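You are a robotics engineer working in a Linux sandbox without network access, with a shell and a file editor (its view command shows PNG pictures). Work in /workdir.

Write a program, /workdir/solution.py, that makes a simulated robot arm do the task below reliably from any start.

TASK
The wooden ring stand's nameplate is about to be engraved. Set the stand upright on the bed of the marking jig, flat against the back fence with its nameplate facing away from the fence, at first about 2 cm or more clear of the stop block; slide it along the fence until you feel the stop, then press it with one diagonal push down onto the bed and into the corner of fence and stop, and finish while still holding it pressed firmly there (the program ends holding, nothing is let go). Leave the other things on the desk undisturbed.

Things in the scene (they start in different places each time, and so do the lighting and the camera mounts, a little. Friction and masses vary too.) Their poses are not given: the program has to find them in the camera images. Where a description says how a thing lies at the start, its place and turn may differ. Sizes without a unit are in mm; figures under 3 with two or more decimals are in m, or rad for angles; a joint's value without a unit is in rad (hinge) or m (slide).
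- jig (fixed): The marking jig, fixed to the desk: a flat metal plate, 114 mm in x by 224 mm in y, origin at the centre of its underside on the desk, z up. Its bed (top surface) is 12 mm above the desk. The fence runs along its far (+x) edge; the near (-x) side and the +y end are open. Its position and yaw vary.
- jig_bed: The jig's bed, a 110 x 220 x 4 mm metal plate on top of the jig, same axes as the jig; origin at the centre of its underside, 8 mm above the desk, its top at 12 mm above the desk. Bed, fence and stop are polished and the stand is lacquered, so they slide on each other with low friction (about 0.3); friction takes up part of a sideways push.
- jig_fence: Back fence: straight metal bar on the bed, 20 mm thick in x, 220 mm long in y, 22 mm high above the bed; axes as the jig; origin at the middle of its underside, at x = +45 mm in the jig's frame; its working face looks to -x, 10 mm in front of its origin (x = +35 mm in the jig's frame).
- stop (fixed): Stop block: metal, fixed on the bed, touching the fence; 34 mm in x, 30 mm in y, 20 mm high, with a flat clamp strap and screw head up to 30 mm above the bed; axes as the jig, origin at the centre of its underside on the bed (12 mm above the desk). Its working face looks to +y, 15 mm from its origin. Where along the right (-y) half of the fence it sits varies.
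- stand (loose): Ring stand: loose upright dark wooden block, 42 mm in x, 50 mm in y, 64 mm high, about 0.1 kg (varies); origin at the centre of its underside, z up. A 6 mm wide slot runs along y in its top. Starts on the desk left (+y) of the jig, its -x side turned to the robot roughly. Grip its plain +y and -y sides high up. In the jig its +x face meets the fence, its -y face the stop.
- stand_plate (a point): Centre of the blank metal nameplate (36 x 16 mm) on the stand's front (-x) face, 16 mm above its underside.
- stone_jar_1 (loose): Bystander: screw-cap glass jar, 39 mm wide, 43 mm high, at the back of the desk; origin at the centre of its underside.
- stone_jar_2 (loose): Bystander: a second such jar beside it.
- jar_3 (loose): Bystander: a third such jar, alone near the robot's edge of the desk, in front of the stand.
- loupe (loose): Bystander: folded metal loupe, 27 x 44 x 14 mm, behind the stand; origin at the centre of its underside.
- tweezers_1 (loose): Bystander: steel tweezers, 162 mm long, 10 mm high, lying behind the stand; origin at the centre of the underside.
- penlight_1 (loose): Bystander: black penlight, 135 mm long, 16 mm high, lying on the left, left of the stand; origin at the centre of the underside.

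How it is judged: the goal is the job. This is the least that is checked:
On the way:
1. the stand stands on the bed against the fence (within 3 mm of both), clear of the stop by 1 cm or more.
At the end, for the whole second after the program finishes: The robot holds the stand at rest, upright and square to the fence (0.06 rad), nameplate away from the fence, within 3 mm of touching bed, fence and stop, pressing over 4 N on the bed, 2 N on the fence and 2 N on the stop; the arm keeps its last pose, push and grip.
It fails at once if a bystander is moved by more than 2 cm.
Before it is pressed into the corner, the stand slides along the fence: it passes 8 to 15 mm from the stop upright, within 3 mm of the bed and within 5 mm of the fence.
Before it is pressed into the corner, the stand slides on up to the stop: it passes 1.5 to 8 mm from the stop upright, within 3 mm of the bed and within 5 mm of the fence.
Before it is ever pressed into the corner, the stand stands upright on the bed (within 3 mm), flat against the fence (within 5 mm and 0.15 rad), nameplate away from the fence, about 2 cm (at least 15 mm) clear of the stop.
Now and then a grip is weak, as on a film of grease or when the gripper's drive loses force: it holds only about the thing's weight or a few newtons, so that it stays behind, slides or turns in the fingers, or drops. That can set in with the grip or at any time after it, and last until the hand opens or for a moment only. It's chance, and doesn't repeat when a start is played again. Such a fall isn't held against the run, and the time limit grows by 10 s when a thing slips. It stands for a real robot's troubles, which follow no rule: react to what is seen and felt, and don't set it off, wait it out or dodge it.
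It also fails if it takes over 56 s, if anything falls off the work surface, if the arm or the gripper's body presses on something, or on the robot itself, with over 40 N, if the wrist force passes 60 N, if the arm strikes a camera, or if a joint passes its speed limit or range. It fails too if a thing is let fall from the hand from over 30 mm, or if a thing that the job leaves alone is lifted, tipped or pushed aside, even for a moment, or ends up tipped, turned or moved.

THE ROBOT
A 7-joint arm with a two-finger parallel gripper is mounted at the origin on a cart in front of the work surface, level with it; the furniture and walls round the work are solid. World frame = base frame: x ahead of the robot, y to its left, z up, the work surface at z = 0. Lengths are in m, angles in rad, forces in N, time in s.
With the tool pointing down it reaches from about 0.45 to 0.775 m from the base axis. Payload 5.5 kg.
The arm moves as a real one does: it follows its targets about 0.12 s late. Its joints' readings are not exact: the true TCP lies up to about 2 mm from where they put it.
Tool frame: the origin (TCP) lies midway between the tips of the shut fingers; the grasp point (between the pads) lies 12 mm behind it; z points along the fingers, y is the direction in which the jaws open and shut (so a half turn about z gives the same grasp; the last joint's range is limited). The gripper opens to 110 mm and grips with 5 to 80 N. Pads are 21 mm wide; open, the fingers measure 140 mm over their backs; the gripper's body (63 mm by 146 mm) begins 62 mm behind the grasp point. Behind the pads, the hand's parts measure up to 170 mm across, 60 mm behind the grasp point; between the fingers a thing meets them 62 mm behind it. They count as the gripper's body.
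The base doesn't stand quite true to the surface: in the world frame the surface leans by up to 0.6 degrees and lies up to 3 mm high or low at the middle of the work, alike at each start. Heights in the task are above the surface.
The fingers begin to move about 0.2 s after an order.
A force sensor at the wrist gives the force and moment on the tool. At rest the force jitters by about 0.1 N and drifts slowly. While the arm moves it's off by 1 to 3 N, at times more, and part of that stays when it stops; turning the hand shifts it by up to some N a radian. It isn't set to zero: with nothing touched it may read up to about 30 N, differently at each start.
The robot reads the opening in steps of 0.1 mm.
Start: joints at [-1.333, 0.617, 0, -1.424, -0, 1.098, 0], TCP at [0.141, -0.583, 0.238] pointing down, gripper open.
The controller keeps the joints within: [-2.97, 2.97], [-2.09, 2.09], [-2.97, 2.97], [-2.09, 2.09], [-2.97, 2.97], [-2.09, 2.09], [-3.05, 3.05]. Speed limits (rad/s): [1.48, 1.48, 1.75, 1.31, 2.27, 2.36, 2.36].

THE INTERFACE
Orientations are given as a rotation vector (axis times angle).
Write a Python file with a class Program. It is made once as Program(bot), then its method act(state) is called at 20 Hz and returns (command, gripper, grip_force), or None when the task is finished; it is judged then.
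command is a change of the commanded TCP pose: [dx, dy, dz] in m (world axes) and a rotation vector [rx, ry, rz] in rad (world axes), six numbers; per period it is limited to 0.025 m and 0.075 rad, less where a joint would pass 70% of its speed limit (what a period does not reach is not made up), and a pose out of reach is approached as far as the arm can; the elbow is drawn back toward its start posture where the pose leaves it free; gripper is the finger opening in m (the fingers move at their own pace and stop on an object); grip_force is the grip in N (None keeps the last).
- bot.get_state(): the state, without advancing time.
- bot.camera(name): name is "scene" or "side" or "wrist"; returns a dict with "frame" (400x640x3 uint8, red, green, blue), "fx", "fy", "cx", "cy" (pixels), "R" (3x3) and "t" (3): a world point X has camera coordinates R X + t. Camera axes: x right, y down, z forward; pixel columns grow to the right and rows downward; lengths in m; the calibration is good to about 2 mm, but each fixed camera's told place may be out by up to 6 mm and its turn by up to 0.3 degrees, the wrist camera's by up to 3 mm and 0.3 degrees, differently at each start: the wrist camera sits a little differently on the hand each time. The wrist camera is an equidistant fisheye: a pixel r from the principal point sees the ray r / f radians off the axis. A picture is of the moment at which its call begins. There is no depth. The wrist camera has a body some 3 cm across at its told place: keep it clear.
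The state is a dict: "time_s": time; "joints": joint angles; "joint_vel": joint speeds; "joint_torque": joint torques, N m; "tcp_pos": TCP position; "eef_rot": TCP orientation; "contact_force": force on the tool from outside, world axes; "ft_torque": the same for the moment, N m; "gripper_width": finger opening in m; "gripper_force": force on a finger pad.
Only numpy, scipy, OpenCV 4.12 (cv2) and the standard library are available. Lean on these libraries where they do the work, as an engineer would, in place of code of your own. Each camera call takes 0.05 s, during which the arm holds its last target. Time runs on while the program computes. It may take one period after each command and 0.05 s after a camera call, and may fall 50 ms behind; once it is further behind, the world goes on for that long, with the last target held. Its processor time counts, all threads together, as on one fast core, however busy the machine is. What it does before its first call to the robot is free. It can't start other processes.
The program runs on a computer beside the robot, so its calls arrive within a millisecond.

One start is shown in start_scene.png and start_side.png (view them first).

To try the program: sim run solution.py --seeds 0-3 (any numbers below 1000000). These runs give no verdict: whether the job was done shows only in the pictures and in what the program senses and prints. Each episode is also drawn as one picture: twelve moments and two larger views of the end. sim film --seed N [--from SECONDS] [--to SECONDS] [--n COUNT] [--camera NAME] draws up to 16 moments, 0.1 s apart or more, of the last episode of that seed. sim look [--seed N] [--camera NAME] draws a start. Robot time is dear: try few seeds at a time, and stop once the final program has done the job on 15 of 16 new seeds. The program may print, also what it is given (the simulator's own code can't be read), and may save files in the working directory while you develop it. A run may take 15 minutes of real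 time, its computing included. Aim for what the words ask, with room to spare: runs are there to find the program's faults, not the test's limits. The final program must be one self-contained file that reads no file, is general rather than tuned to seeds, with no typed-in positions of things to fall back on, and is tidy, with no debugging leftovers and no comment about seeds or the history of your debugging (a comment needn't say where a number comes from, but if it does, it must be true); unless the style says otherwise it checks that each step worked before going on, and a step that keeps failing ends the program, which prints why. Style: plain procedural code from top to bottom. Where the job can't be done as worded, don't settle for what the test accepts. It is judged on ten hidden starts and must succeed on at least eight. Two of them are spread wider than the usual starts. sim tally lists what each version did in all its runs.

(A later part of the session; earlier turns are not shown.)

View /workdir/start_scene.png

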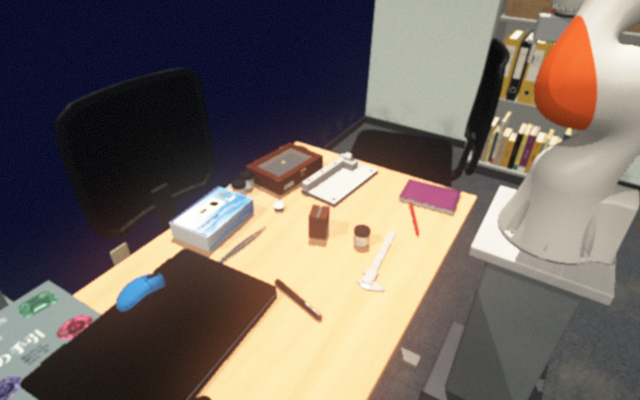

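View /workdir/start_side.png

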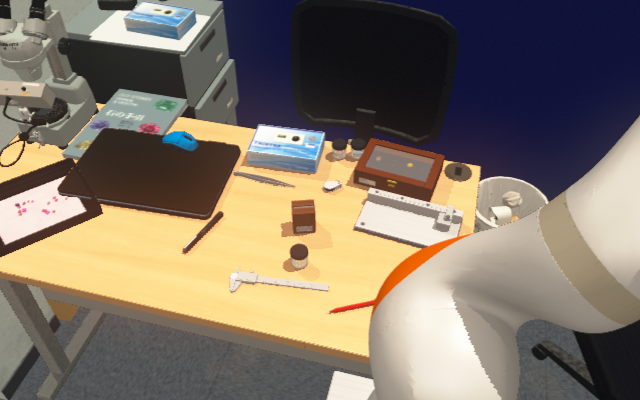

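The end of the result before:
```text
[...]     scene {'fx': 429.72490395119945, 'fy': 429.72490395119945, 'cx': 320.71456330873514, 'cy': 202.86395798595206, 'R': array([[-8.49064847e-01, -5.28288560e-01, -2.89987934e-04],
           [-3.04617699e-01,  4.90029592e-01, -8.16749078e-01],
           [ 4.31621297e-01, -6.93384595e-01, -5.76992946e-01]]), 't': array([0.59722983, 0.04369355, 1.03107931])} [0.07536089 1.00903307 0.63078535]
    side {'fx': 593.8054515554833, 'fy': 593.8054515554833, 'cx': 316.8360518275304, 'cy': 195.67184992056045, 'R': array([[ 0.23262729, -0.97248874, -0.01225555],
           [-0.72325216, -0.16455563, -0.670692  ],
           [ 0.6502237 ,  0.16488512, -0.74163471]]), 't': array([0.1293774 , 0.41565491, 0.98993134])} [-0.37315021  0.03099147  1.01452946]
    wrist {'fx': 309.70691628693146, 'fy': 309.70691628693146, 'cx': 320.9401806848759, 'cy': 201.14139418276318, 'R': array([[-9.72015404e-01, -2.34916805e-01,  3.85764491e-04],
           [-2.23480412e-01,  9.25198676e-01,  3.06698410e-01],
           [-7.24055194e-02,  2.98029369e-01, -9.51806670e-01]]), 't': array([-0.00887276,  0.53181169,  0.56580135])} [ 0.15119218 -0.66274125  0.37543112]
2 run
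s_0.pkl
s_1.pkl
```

```bash
cd /workdir; cat > util.py <<'E'
import numpy as np, cv2
def proj(c,X,fish=False):
    P=X@np.array(c['R']).T+c['t']
    if fish:
        r=np.hypot(P[...,0],P[...,1]); k=np.arctan2(r,P[...,2])/np.maximum(r,1e-9)
    else: k=1/P[...,2]
    return np.stack([c['cx']+c['fx']*P[...,0]*k,c['cy']+c['fy']*P[...,1]*k],-1)
def ortho(c,z,fish=False,x=(0.25,0.95),y=(-0.5,0.5),res=0.001):
    xs=np.arange(x[1],x[0],-res); ys=np.arange(y[1],y[0],-res)
    X=np.stack(np.broadcast_arrays(xs[:,None],ys[None,:],z),-1)
    u=proj(c,X,fish).astype(np.float32)
    return cv2.remap(c['frame'],u[...,0],u[...,1],cv2.INTER_CUBIC)[...,::-1].copy()
E
python3 -c "
from util import *
import pickle
d=pickle.load(open('data/s_0.pkl','rb'))
o=[ortho(d[k],0.) for k in ('side','scene')]
for i in o:
  for k in range(0,1000,100): cv2.line(i,(k,0),(k,700),(0,255,0)); cv2.line(i,(0,k+50),(1000,k+50),(0,255,0))
cv2.imwrite('m.png',np.vstack(o))"
```

View /workdir/m.png

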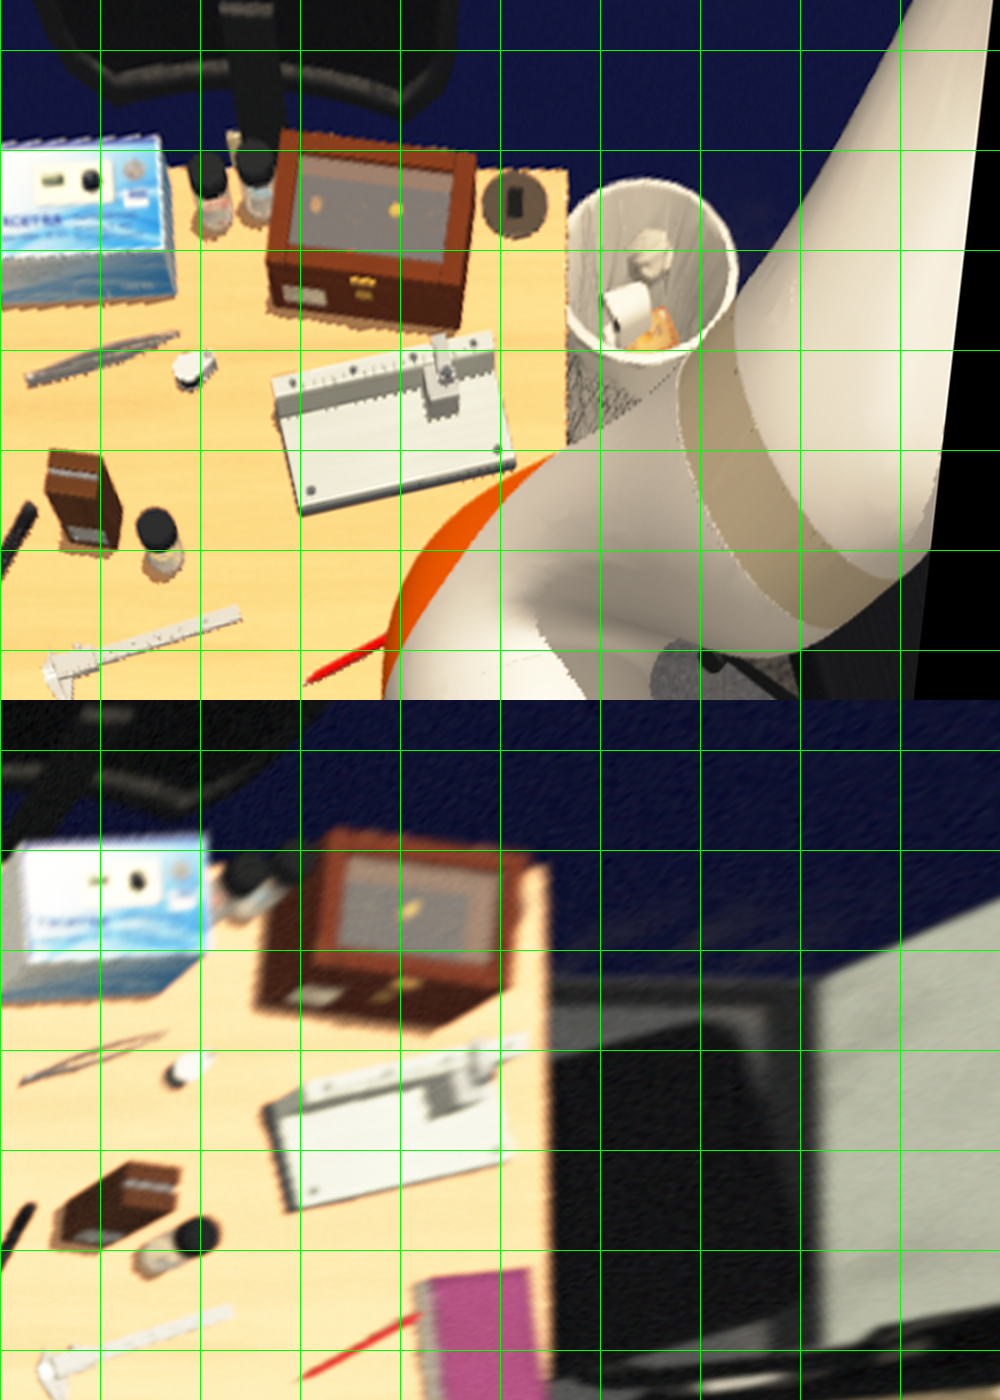

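```bash
cd /workdir; cat > p1.py <<'E'
import numpy as np, pickle, time
from scipy.spatial.transform import Rotation as Rot
def down(yaw): return Rot.from_euler('z',yaw)*Rot.from_rotvec([0,np.pi,0])
def run(bot):
    st=bot.get_state(); D={'fixed':{n:bot.camera(n) for n in ('scene','side')},'w':[],'log':[]}
    p=st['tcp_pos'].copy(); R=Rot.from_rotvec(st['eef_rot'])
    def pol(p): return np.array([np.hypot(*p[:2]),np.arctan2(p[1],p[0]),p[2]])
    yaw=-1.333
    for tgt,ty,T in [((0.5,0.1,0.22),0,2.8),((0.5,0.1,0.13),0,0.8),((0.5,0.35,0.22),0,1.2),((0.48,0.35,0.14),0.3,0.8)]:
        a,b=pol(p),pol(np.array(tgt)); n=int(T*20)
        for i in range(1,n+7):
            s=min(i/n,1); s=s*s*(3-2*s); q=a+(b-a)*s
            pn=np.array([q[0]*np.cos(q[1]),q[0]*np.sin(q[1]),q[2]]); Rn=down(yaw+(ty-yaw)*s)
            st=yield np.r_[pn-p,(Rn*R.inv()).as_rotvec()],0.11,40
            p,R=pn,Rn
            D['log'].append((p,st))
        yaw=ty
        print(st['time_s'],(st['tcp_pos']-p).round(4),(Rot.from_rotvec(st['eef_rot'])*R.inv()).as_rotvec().round(4),st['contact_force'].round(2),st['joints'].round(2))
        D['w'].append((bot.get_state(),bot.camera('wrist')))
    D['side2']=bot.camera('side')
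    pickle.dump(D,open('/workdir/data/v_%d.pkl'%(abs(D['fixed']['side']['t'][0])*1e6),'wb'))
class Program:
    def __init__(s,bot): s.g=run(bot); s.first=True
    def act(s,st):
        try:
            if s.first: s.first=False; return next(s.g)
            return s.g.send(st)
        except StopIteration: return None
E
time sim run p1.py --seeds 0-5; ls data
python3 -c "
import pickle,glob,cv2,numpy as np
f=sorted(glob.glob('data/v_*'))
rows=[]
for n in f[:1]:
  D=pickle.load(open(n,'rb')); I=[c['frame'][...,::-1] for s,c in D['w']]
  rows+= [np.hstack(I[:2]),np.hstack(I[2:])]
cv2.imwrite('m.png',cv2.resize(np.vstack(rows),None,fx=1.5,fy=1.5))"
```

View /workdir/m.png

```text
seed 0: ran (8.45 s)
  peaks (forces smoothed over 0.04 s; joint_speed as a share of its limit): {'wrist_N': 2.25, 'joint_speed': 0.45}
  printed:
    3.2 [ 0. -0. -0.] [-0.  0. -0.] [ 1.64  4.47 -8.64] [-0.02  0.47  0.29 -1.74 -0.16  0.96  0.33]
    4.35 [-0.  0.  0.] [-0.      0.0001  0.    ] [ 1.64  4.52 -8.52] [ 0.07  0.61  0.17 -1.79 -0.14  0.76  0.31]
    5.9 [ 0. -0. -0.] [ 0.     -0.      0.0001] [ 1.63  4.53 -8.5 ] [ 0.53  0.66  0.13 -1.4  -0.09  1.08  0.67]
    7.05 [-0. -0.  0.] [-0.      0.0001 -0.0002] [ 1.51  4.26 -8.42] [ 0.54  0.74  0.13 -1.51 -0.11  0.9   0.41]
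seed 1: ran (8.45 s)
  peaks (forces smoothed over 0.04 s; joint_speed as a share of its limit): {'wrist_N': 2.25, 'joint_speed': 0.45}
  printed:
    3.2 [ 0. -0. -0.] [-0.  0. -0.] [ 1.18 -3.94 -2.21] [-0.02  0.47  0.29 -1.74 -0.16  0.96  0.33]
    4.35 [-0.  0.  0.] [-0.      0.0001  0.    ] [ 0.9  -3.92 -2.01] [ 0.07  0.61  0.17 -1.79 -0.14  0.75  0.31]
    5.9 [ 0. -0. -0.] [ 0.     -0.      0.0001] [ 0.98 -4.08 -2.16] [ 0.53  0.66  0.13 -1.4  -0.09  1.08  0.67]
    7.05 [-0. -0.  0.] [-0.      0.     -0.0002] [ 1.13 -3.9  -2.27] [ 0.54  0.74  0.13 -1.51 -0.11  0.9   0.41]
seed 2: ran (8.45 s)
  peaks (forces smoothed over 0.04 s; joint_speed as a share of its limit): {'wrist_N': 2.25, 'joint_speed': 0.45}
  printed:
    3.2 [ 0. -0. -0.] [ 0.  0. -0.] [-0.22 -1.8  -7.29] [-0.02  0.47  0.29 -1.74 -0.16  0.96  0.33]
    4.35 [-0. -0.  0.] [-0.      0.0001 -0.    ] [-0.29 -1.63 -7.28] [ 0.07  0.61  0.17 -1.79 -0.14  0.75  0.31]
    5.9 [ 0. -0. -0.] [ 0.     -0.      0.0001] [-0.23 -1.76 -7.25] [ 0.53  0.66  0.13 -1.4  -0.09  1.08  0.67]
    7.05 [-0. -0.  0.] [-0.      0.     -0.0002] [-0.31 -1.65 -7.19] [ 0.54  0.74  0.13 -1.51 -0.11  0.9   0.41]
seed 3: ran (8.45 s)
  peaks (forces smoothed over 0.04 s; joint_speed as a share of its limit): {'wrist_N': 2.25, 'joint_speed': 0.45}
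  printed:
    3.2 [ 0. -0. -0.] [-0.  0. -0.] [ 2.29 -0.08  0.04] [-0.02  0.47  0.29 -1.74 -0.16  0.96  0.33]
    4.35 [-0.  0.  0.] [-0.      0.0001  0.    ] [ 1.97 -0.06 -0.03] [ 0.07  0.61  0.17 -1.79 -0.14  0.76  0.31]
    5.9 [ 0. -0. -0.] [ 0.     -0.      0.0001] [ 2.03 -0.01  0.12] [ 0.53  0.66  0.13 -1.4  -0.09  1.08  0.67]
    7.05 [-0. -0.  0.] [-0.      0.0001 -0.0002] [2.1  0.   0.19] [ 0.54  0.74  0.13 -1.51 -0.11  0.9   0.41]
seed 4: ran (8.45 s)
  peaks (forces smoothed over 0.04 s; joint_speed as a share of its limit): {'wrist_N': 2.25, 'joint_speed': 0.45}
  printed:
    3.2 [ 0. -0. -0.] [-0.  0. -0.] [-5.35 -0.77 -1.81] [-0.02  0.47  0.29 -1.74 -0.16  0.96  0.33]
    4.35 [-0.  0.  0.] [-0.      0.0001  0.    ] [-5.4  -0.72 -1.86] [ 0.07  0.61  0.17 -1.79 -0.14  0.76  0.31]
    5.9 [ 0. -0. -0.] [ 0.     -0.      0.0001] [-5.33 -0.78 -1.77] [ 0.53  0.66  0.13 -1.4  -0.09  1.08  0.67]
    7.05 [-0. -0.  0.] [-0.      0.     -0.0002] [-5.19 -0.55 -1.61] [ 0.54  0.74  0.13 -1.51 -0.11  0.9   0.41]
seed 5: ran (8.45 s)
  peaks (forces smoothed over 0.04 s; joint_speed as a share of its limit): {'wrist_N': 2.25, 'joint_speed': 0.45}
  printed:
    3.2 [ 0. -0.  0.] [ 0.      0.     -0.0001] [ 1.03 -6.7  -1.11] [-0.02  0.47  0.29 -1.74 -0.16  0.96  0.33]
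    4.35 [-0. -0.  0.] [-0.      0.0001 -0.    ] [ 1.03 -6.46 -1.08] [ 0.07  0.61  0.17 -1.79 -0.14  0.76  0.31]
    5.9 [ 0. -0. -0.] [ 0.     -0.      0.0001] [ 1.05 -6.66 -1.19] [ 0.53  0.66  0.13 -1.4  -0.09  1.08  0.67]
    7.05 [-0. -0.  0.] [-0.      0.     -0.0002] [ 0.95 -6.63 -1.25] [ 0.54  0.74  0.13 -1.51 -0.11  0.9   0.41]
seed 0 drawn, picture: /workdir/pics/film_8_0.png
seed 1 drawn, picture: /workdir/pics/film_8_1.png
seed 2 drawn, picture: /workdir/pics/film_8_2.png
seed 3 drawn, picture: /workdir/pics/film_8_3.png
seed 4 drawn, picture: /workdir/pics/film_8_4.png
seed 5 drawn, picture: /workdir/pics/film_8_5.png
6 run
s_0.pkl
s_1.pkl
v_119575.pkl
v_120378.pkl
v_129377.pkl
v_139390.pkl
v_143832.pkl
v_145917.pkl

real	0m39.855s
user	0m0.033s
sys	0m0.008s
```

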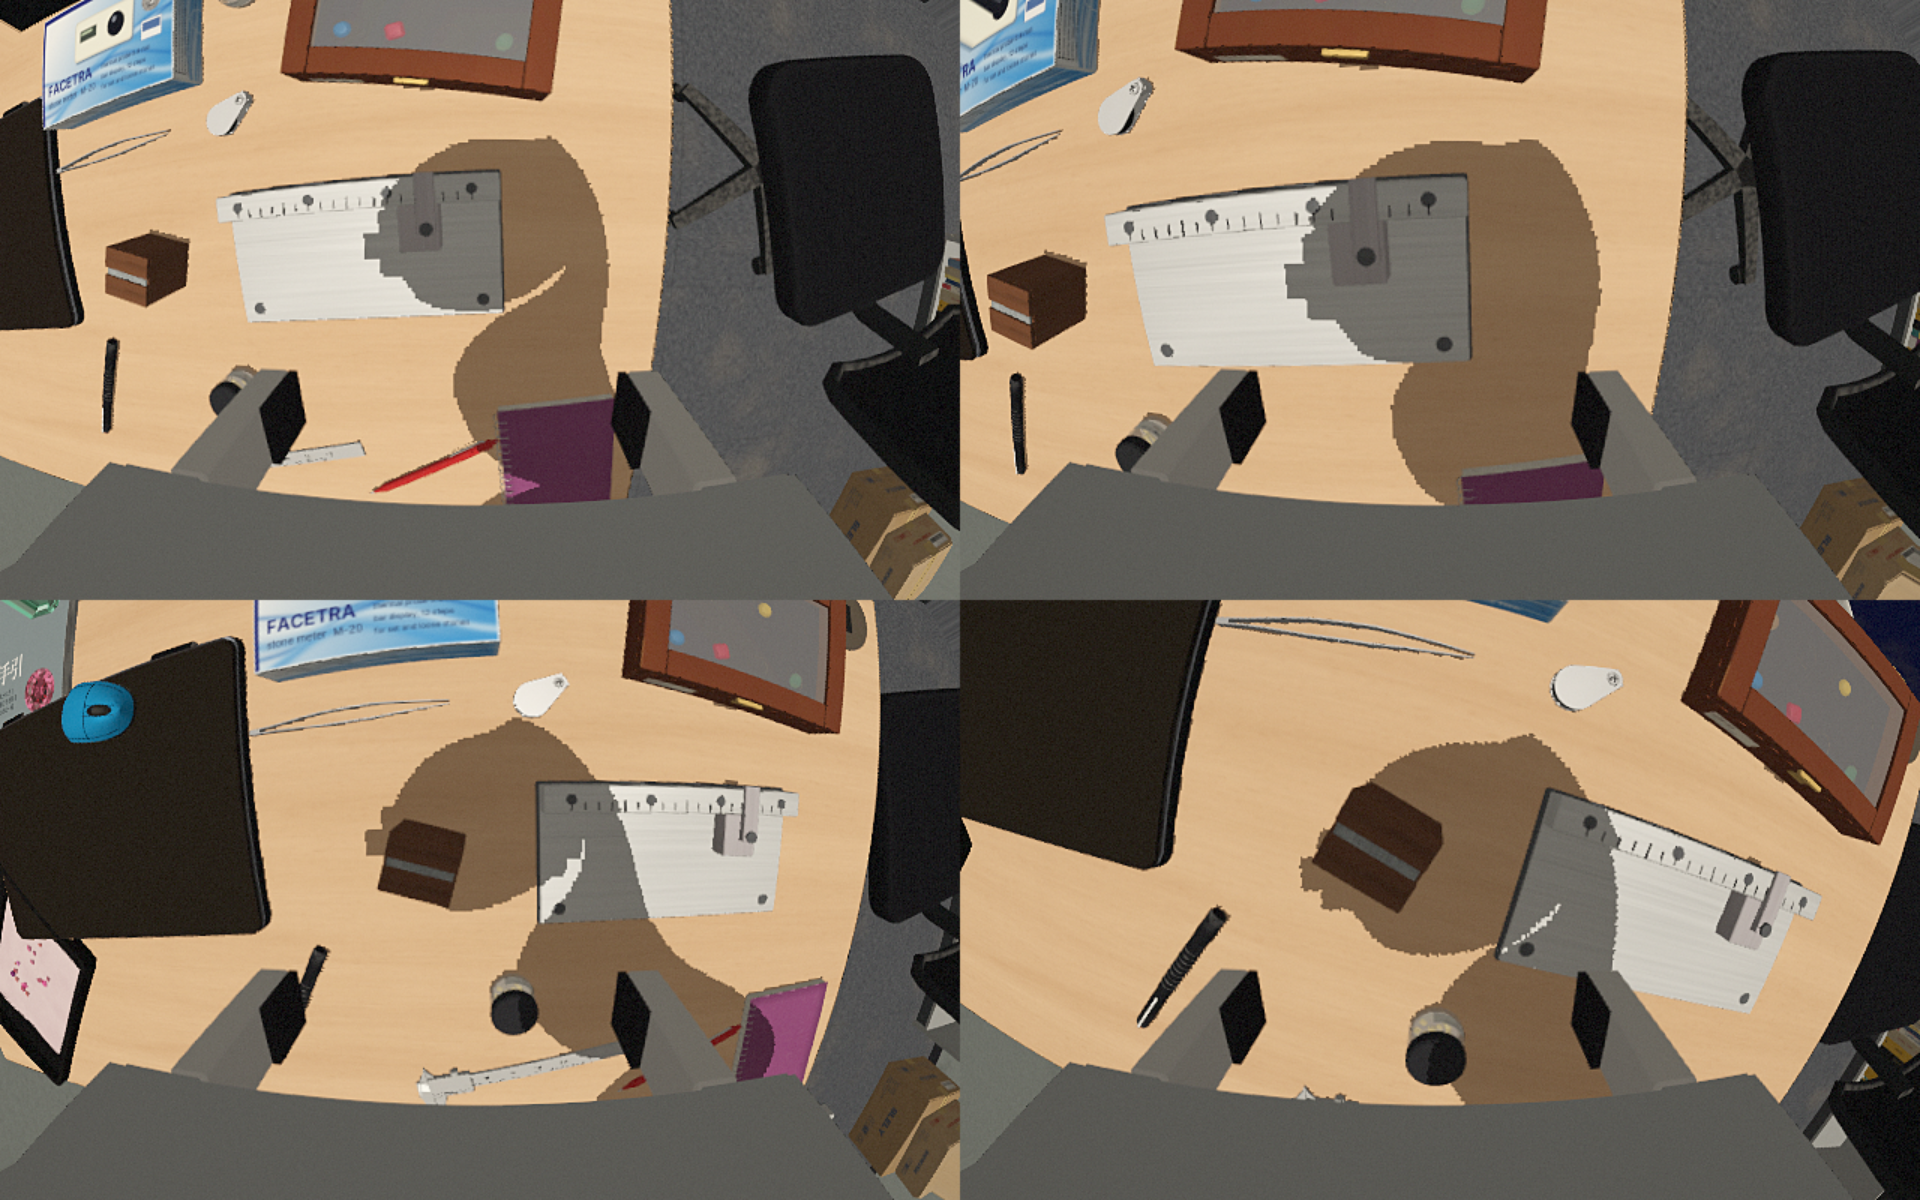

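```bash
cd /workdir; python3 -c "
import pickle,glob,cv2,numpy as np
f=sorted(glob.glob('data/v_*'))
rows=[];rows2=[]
for n in f:
  D=pickle.load(open(n,'rb')); I=[c['frame'][...,::-1] for s,c in D['w']]
  rows+= [np.hstack([I[1][:300],I[2][:300],D['fixed']['side']['frame'][50:350,:,::-1]])]
cv2.imwrite('m.png',np.vstack(rows))
for n in f:
  D=pickle.load(open(n,'rb')); o=[]
  for k in (1,2):
    I=cv2.GaussianBlur(D['w'][k][1]['frame'].astype(np.float32),(0,0),0.8)[50:300,100:500]+2
    a=np.log(I[...,0]/I[...,2]); b=np.log(I[...,0]*I[...,2]/I[...,1]**2)
    o+=[np.clip(a*150+60,0,255),np.clip(b*400+128,0,255)]
  rows2.append(np.hstack(o))
cv2.imwrite('m2.png',np.vstack(rows2))
"
```

View /workdir/m.png

View /workdir/m2.png

```text
[ WARN:0@0.304] global loadsave.cpp:1063 imwrite_ Unsupported depth image for selected encoder is fallbacked to CV_8U.
```

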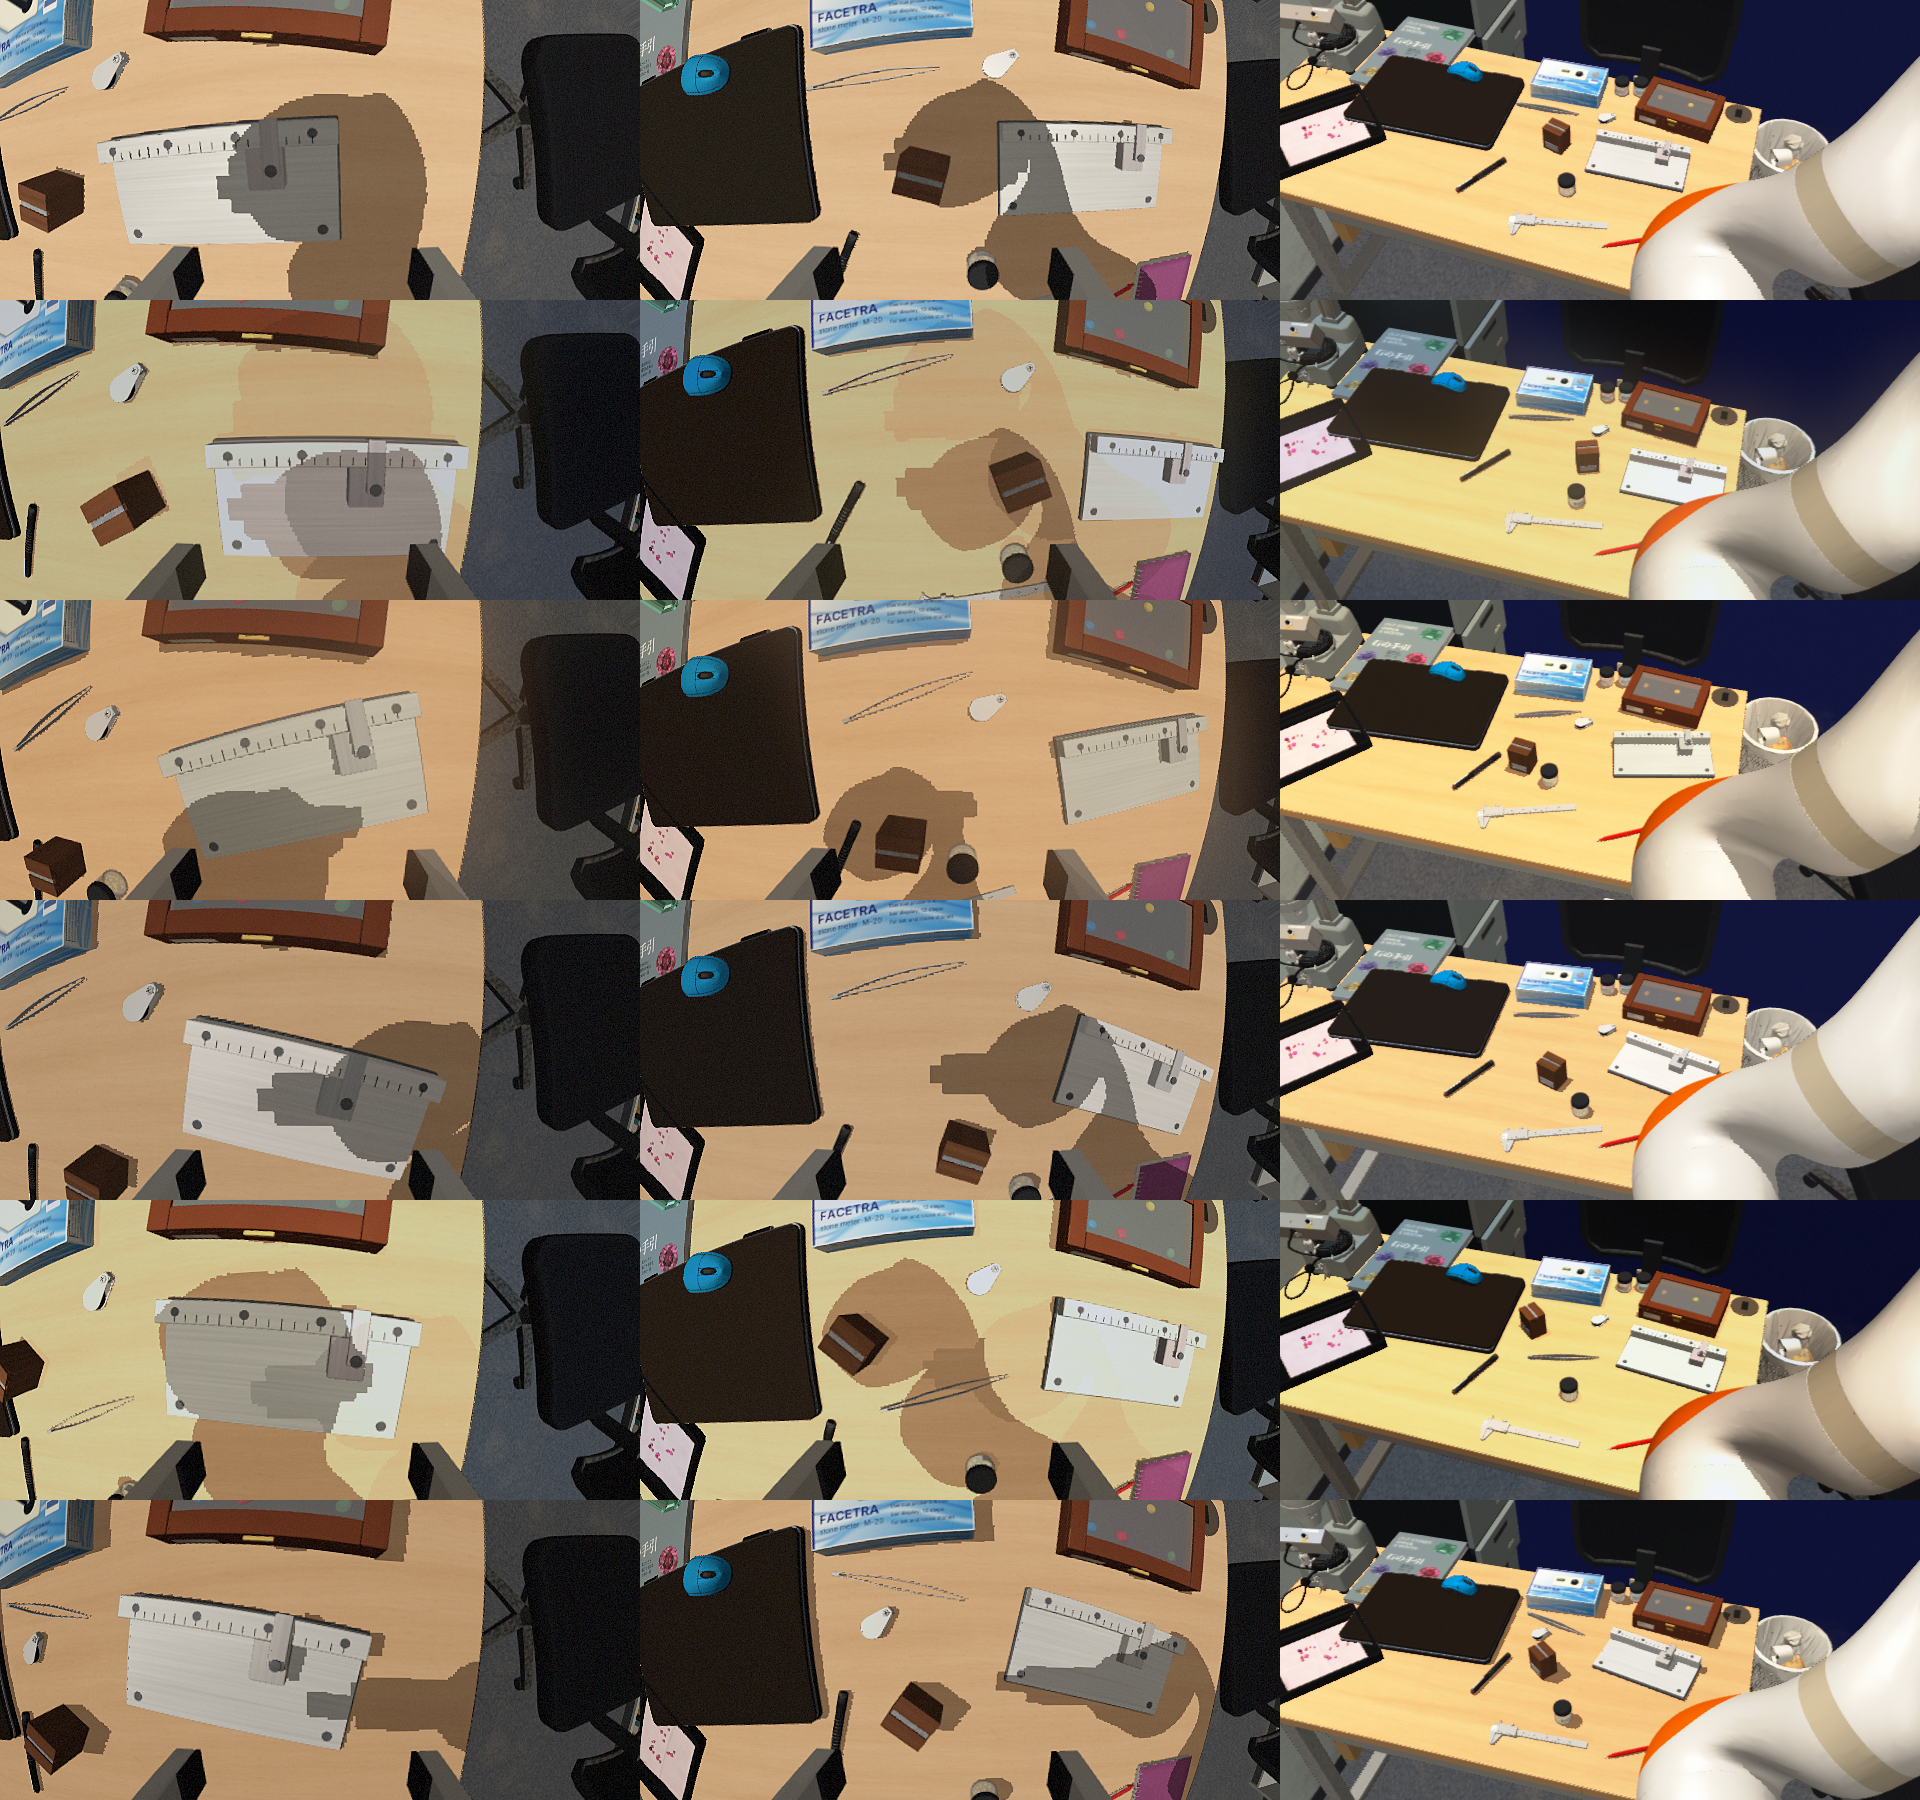

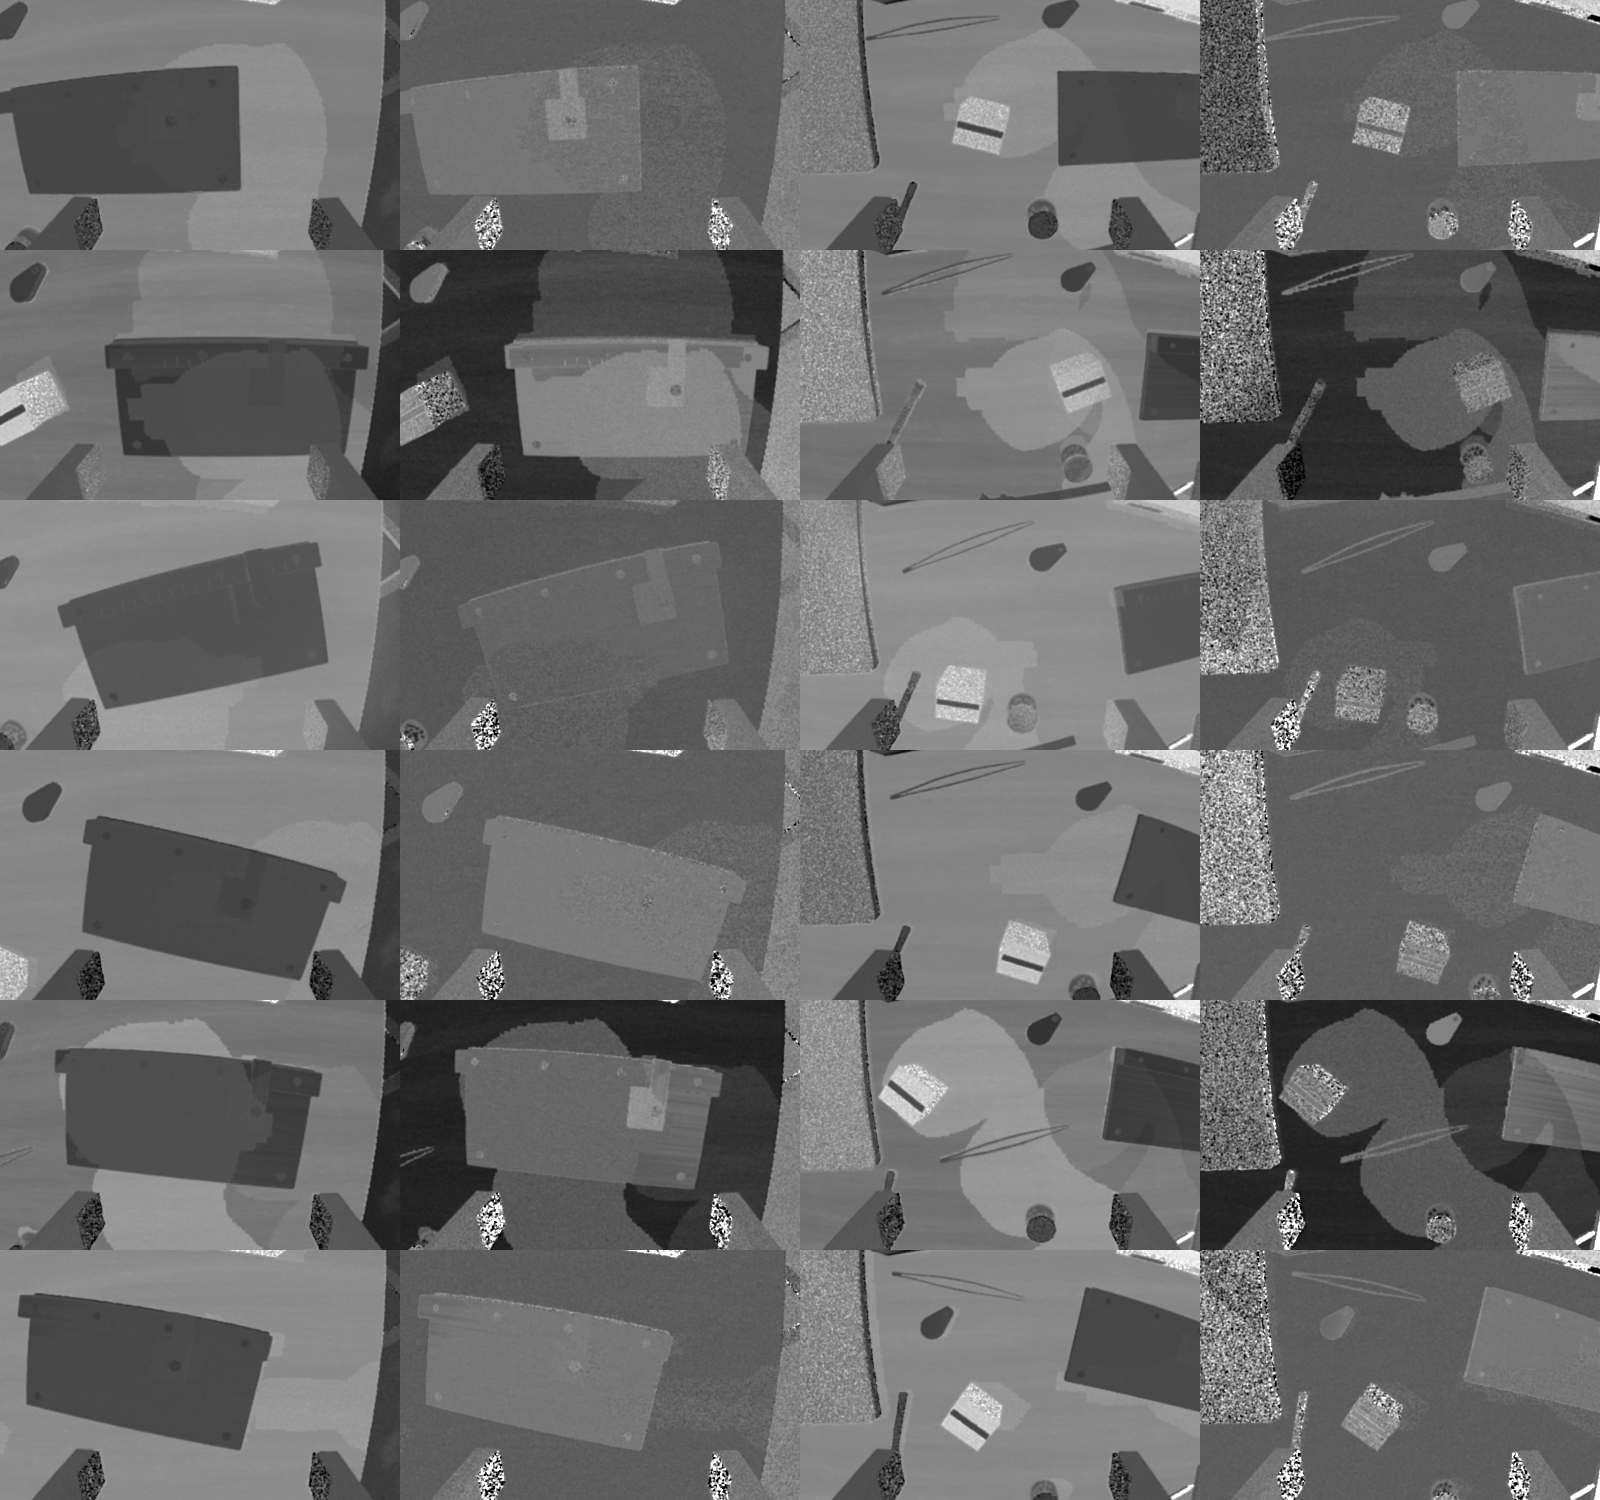

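```bash
cd /workdir; cat > vis.py <<'E'
import cv2
import numpy as np
from scipy.optimize import least_squares
from scipy.spatial.transform import Rotation

# Sizes in m. A box is (centre, half sizes) in its thing's frame; a pose is (position, Rotation).
BED_Z = 0.012
FENCE_X = 0.035
STOP_HALF = 0.015
STAND = np.array([0.042, 0.050, 0.064])
SLOT = 0.006
JIG_BOXES = [((0, 0, 0.004), (0.057, 0.112, 0.004)),
             ((0, 0, 0.010), (0.055, 0.110, 0.002)),
             ((0.045, 0, 0.023), (0.010, 0.110, 0.011))]
STAND_BOXES = [((0, 0, STAND[2] / 2), STAND / 2)]


def turn(yaw):
    return Rotation.from_rotvec([0, 0, yaw])


def yaw_of(rot):
    x_axis = rot.apply([1, 0, 0])
    return np.arctan2(x_axis[1], x_axis[0])


def place(pose, points):
    return np.asarray(points) @ pose[1].as_matrix().T + pose[0]


def prep(view, name):
    rgb = cv2.GaussianBlur(view["frame"].astype(np.float32), (0, 0), 0.8) + 2
    view["warmth"] = np.log(rgb[..., 0] / rgb[..., 2])
    view["redness"] = np.log(rgb[..., 0] / rgb[..., 1])
    view["light"] = np.log(rgb.mean(axis=2))
    view["fisheye"] = name == "wrist"
    view["eye"] = -view["R"].T @ view["t"]
    return view


def project(view, points):
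    p = points @ view["R"].T + view["t"]
    if view["fisheye"]:
        off_axis = np.maximum(np.hypot(p[..., 0], p[..., 1]), 1e-9)
        scale = np.arctan2(off_axis, p[..., 2]) / off_axis
    else:
        scale = 1 / p[..., 2]
    return p[..., :2] * scale[..., None] * [view["fx"], view["fy"]] + [view["cx"], view["cy"]]


def sample(image, pixels):
    return cv2.remap(image, pixels.astype(np.float32), None, cv2.INTER_LINEAR, borderMode=cv2.BORDER_REPLICATE)


def grid(centre, half_x, half_y, pitch):
    x, y = np.meshgrid(np.arange(-half_x, half_x + pitch / 2, pitch), np.arange(-half_y, half_y + pitch / 2, pitch), indexing="ij")
    return np.dstack([x, y, 0 * x]) + centre
E
cat > t1.py <<'E'
from vis import *
import pickle,glob
rows=[]
for n in sorted(glob.glob('data/v_*')):
    D=pickle.load(open(n,'rb')); r=[]
    for k,v in (('side',D['fixed']['side']),('scene',D['fixed']['scene']),('wrist',D['w'][2][1])):
        v=prep(v,k); px=project(v,grid([0.55,0.3,0.012],0.25,0.4,0.0025))[::-1,::-1]
        w=sample(v['warmth'],px); rd=sample(v['redness'],px); l=sample(v['light'],px)
        print(k,np.median(w).round(2),np.median(rd).round(2),np.exp(np.median(l)).round(),end=' | ')
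        r+=[cv2.applyColorMap(np.clip(w*170+40,0,255).astype(np.uint8),cv2.COLORMAP_JET),cv2.applyColorMap(np.clip(rd*300+30,0,255).astype(np.uint8),cv2.COLORMAP_JET)]
    print(); rows.append(np.hstack(r))
cv2.imwrite('m.png',np.vstack(rows))
L=D['log']
for p,s in L[::3]: print(s['time_s'],(s['tcp_pos']-p).round(3),s['contact_force'].round(1))
E
python3 t1.py
```

View /workdir/m.png

```text
side 0.51 0.15 200.0 | scene 0.32 0.08 210.0 | wrist 0.44 0.18 156.0 | 
side 0.51 0.1 194.0 | scene 0.3 0.07 212.0 | wrist 0.35 0.08 158.0 | 
side 0.57 0.14 197.0 | scene 0.35 0.08 200.0 | wrist 0.54 0.22 157.0 | 
side 0.49 0.16 197.0 | scene 0.32 0.09 203.0 | wrist 0.46 0.19 138.0 | 
side 0.53 0.09 198.0 | scene 0.3 0.05 210.0 | wrist 0.36 0.07 152.0 | 
side 0.58 0.19 191.0 | scene 0.38 0.11 192.0 | wrist 0.49 0.21 139.0 | 
0.15 [-0.001 -0.     0.   ] [-0.6 -1.8 -7.3]
0.3 [-0.009 -0.003  0.   ] [-2.  -2.5 -7.6]
0.45 [-0.017 -0.007  0.   ] [-1.1 -3.2 -8.3]
0.6 [-0.025 -0.012  0.   ] [-2.4 -2.2 -7.2]
0.75 [-0.03  -0.017  0.001] [-0.6 -3.4 -7.8]
0.9 [-0.033 -0.023  0.001] [ 0.7 -4.4 -6.6]
1.05 [-0.033 -0.029  0.001] [-0.2 -3.7 -6.9]
1.2 [-0.032 -0.034  0.001] [-1.5 -3.5 -7.6]
1.35 [-0.029 -0.039  0.001] [-1.6 -3.2 -9.6]
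1.5 [-0.024 -0.043  0.001] [ 1.8 -3.5 -8.9]
1.65 [-0.018 -0.045  0.001] [ 0.3 -1.8 -7.7]
1.8 [-0.012 -0.045  0.001] [ 0.4 -1.3 -8. ]
1.95 [-0.006 -0.044  0.001] [-1.8 -1.3 -7.2]
2.1 [-0.001 -0.04   0.001] [ 1.4 -0.9 -8.4]
2.25 [ 0.002 -0.035  0.001] [-0.9 -1.9 -7.1]
2.4 [ 0.005 -0.03   0.001] [-1.8 -0.1 -7.1]
2.55 [ 0.005 -0.023  0.001] [-1.2 -1.1 -6.4]
2.7 [ 0.004 -0.015  0.   ] [-0.9 -0.8 -7.7]
2.85 [ 0.002 -0.007  0.   ] [-1.2  0.1 -7.5]
3.0 [ 0.    -0.001  0.   ] [-0.2 -1.3 -7.2]
3.15 [ 0. -0. -0.] [ 0.  -1.8 -7.3]
3.35 [0.    0.    0.003] [ 0.1 -2.1 -6. ]
3.5 [0.    0.    0.012] [-0.5 -1.4 -5.7]
3.65 [0.    0.    0.017] [-0.  -2.7 -6.6]
3.8 [0.    0.    0.017] [-0.  -0.8 -6.4]
3.95 [0.    0.    0.012] [ 0.6 -1.2 -7.8]
4.1 [-0.    -0.     0.003] [-0.2 -1.9 -8.7]
4.25 [-0. -0.  0.] [-0.3 -1.6 -7.4]
4.45 [-0.    -0.001 -0.   ] [-0.3 -2.  -7.3]
4.6 [-0.003 -0.012 -0.005] [-0.5 -3.5 -7.6]
4.75 [-0.004 -0.022 -0.008] [ 0.4 -3.4 -7.6]
4.9 [-0.003 -0.03  -0.011] [-0.  -3.2 -7.8]
5.05 [-0.    -0.034 -0.012] [-1.  -1.8 -8.3]
5.2 [ 0.003 -0.033 -0.012] [ 0.8 -1.7 -9.2]
5.35 [ 0.004 -0.027 -0.009] [ 0.2 -0.3 -8.1]
5.5 [ 0.004 -0.017 -0.006] [-2.2  0.  -7. ]
5.65 [ 0.001 -0.004 -0.001] [-0.9  0.6 -7.1]
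5.8 [ 0. -0. -0.] [-0.1 -1.6 -7.2]
6.0 [0.    0.    0.001] [-0.1 -1.7 -7. ]
6.15 [0.002 0.    0.008] [-0.2 -0.8 -6.2]
6.3 [ 0.004 -0.     0.014] [ 1.  -1.8 -6.7]
6.45 [0.004 0.    0.016] [ 1.  -1.6 -6.3]
6.6 [0.003 0.    0.013] [-0.8 -3.1 -8.4]
6.75 [ 0.001 -0.     0.005] [ 0.4 -1.1 -8.7]
6.9 [ 0. -0.  0.] [-0.4 -1.6 -7.3]
7.05 [-0. -0.  0.] [-0.3 -1.7 -7.2]
```

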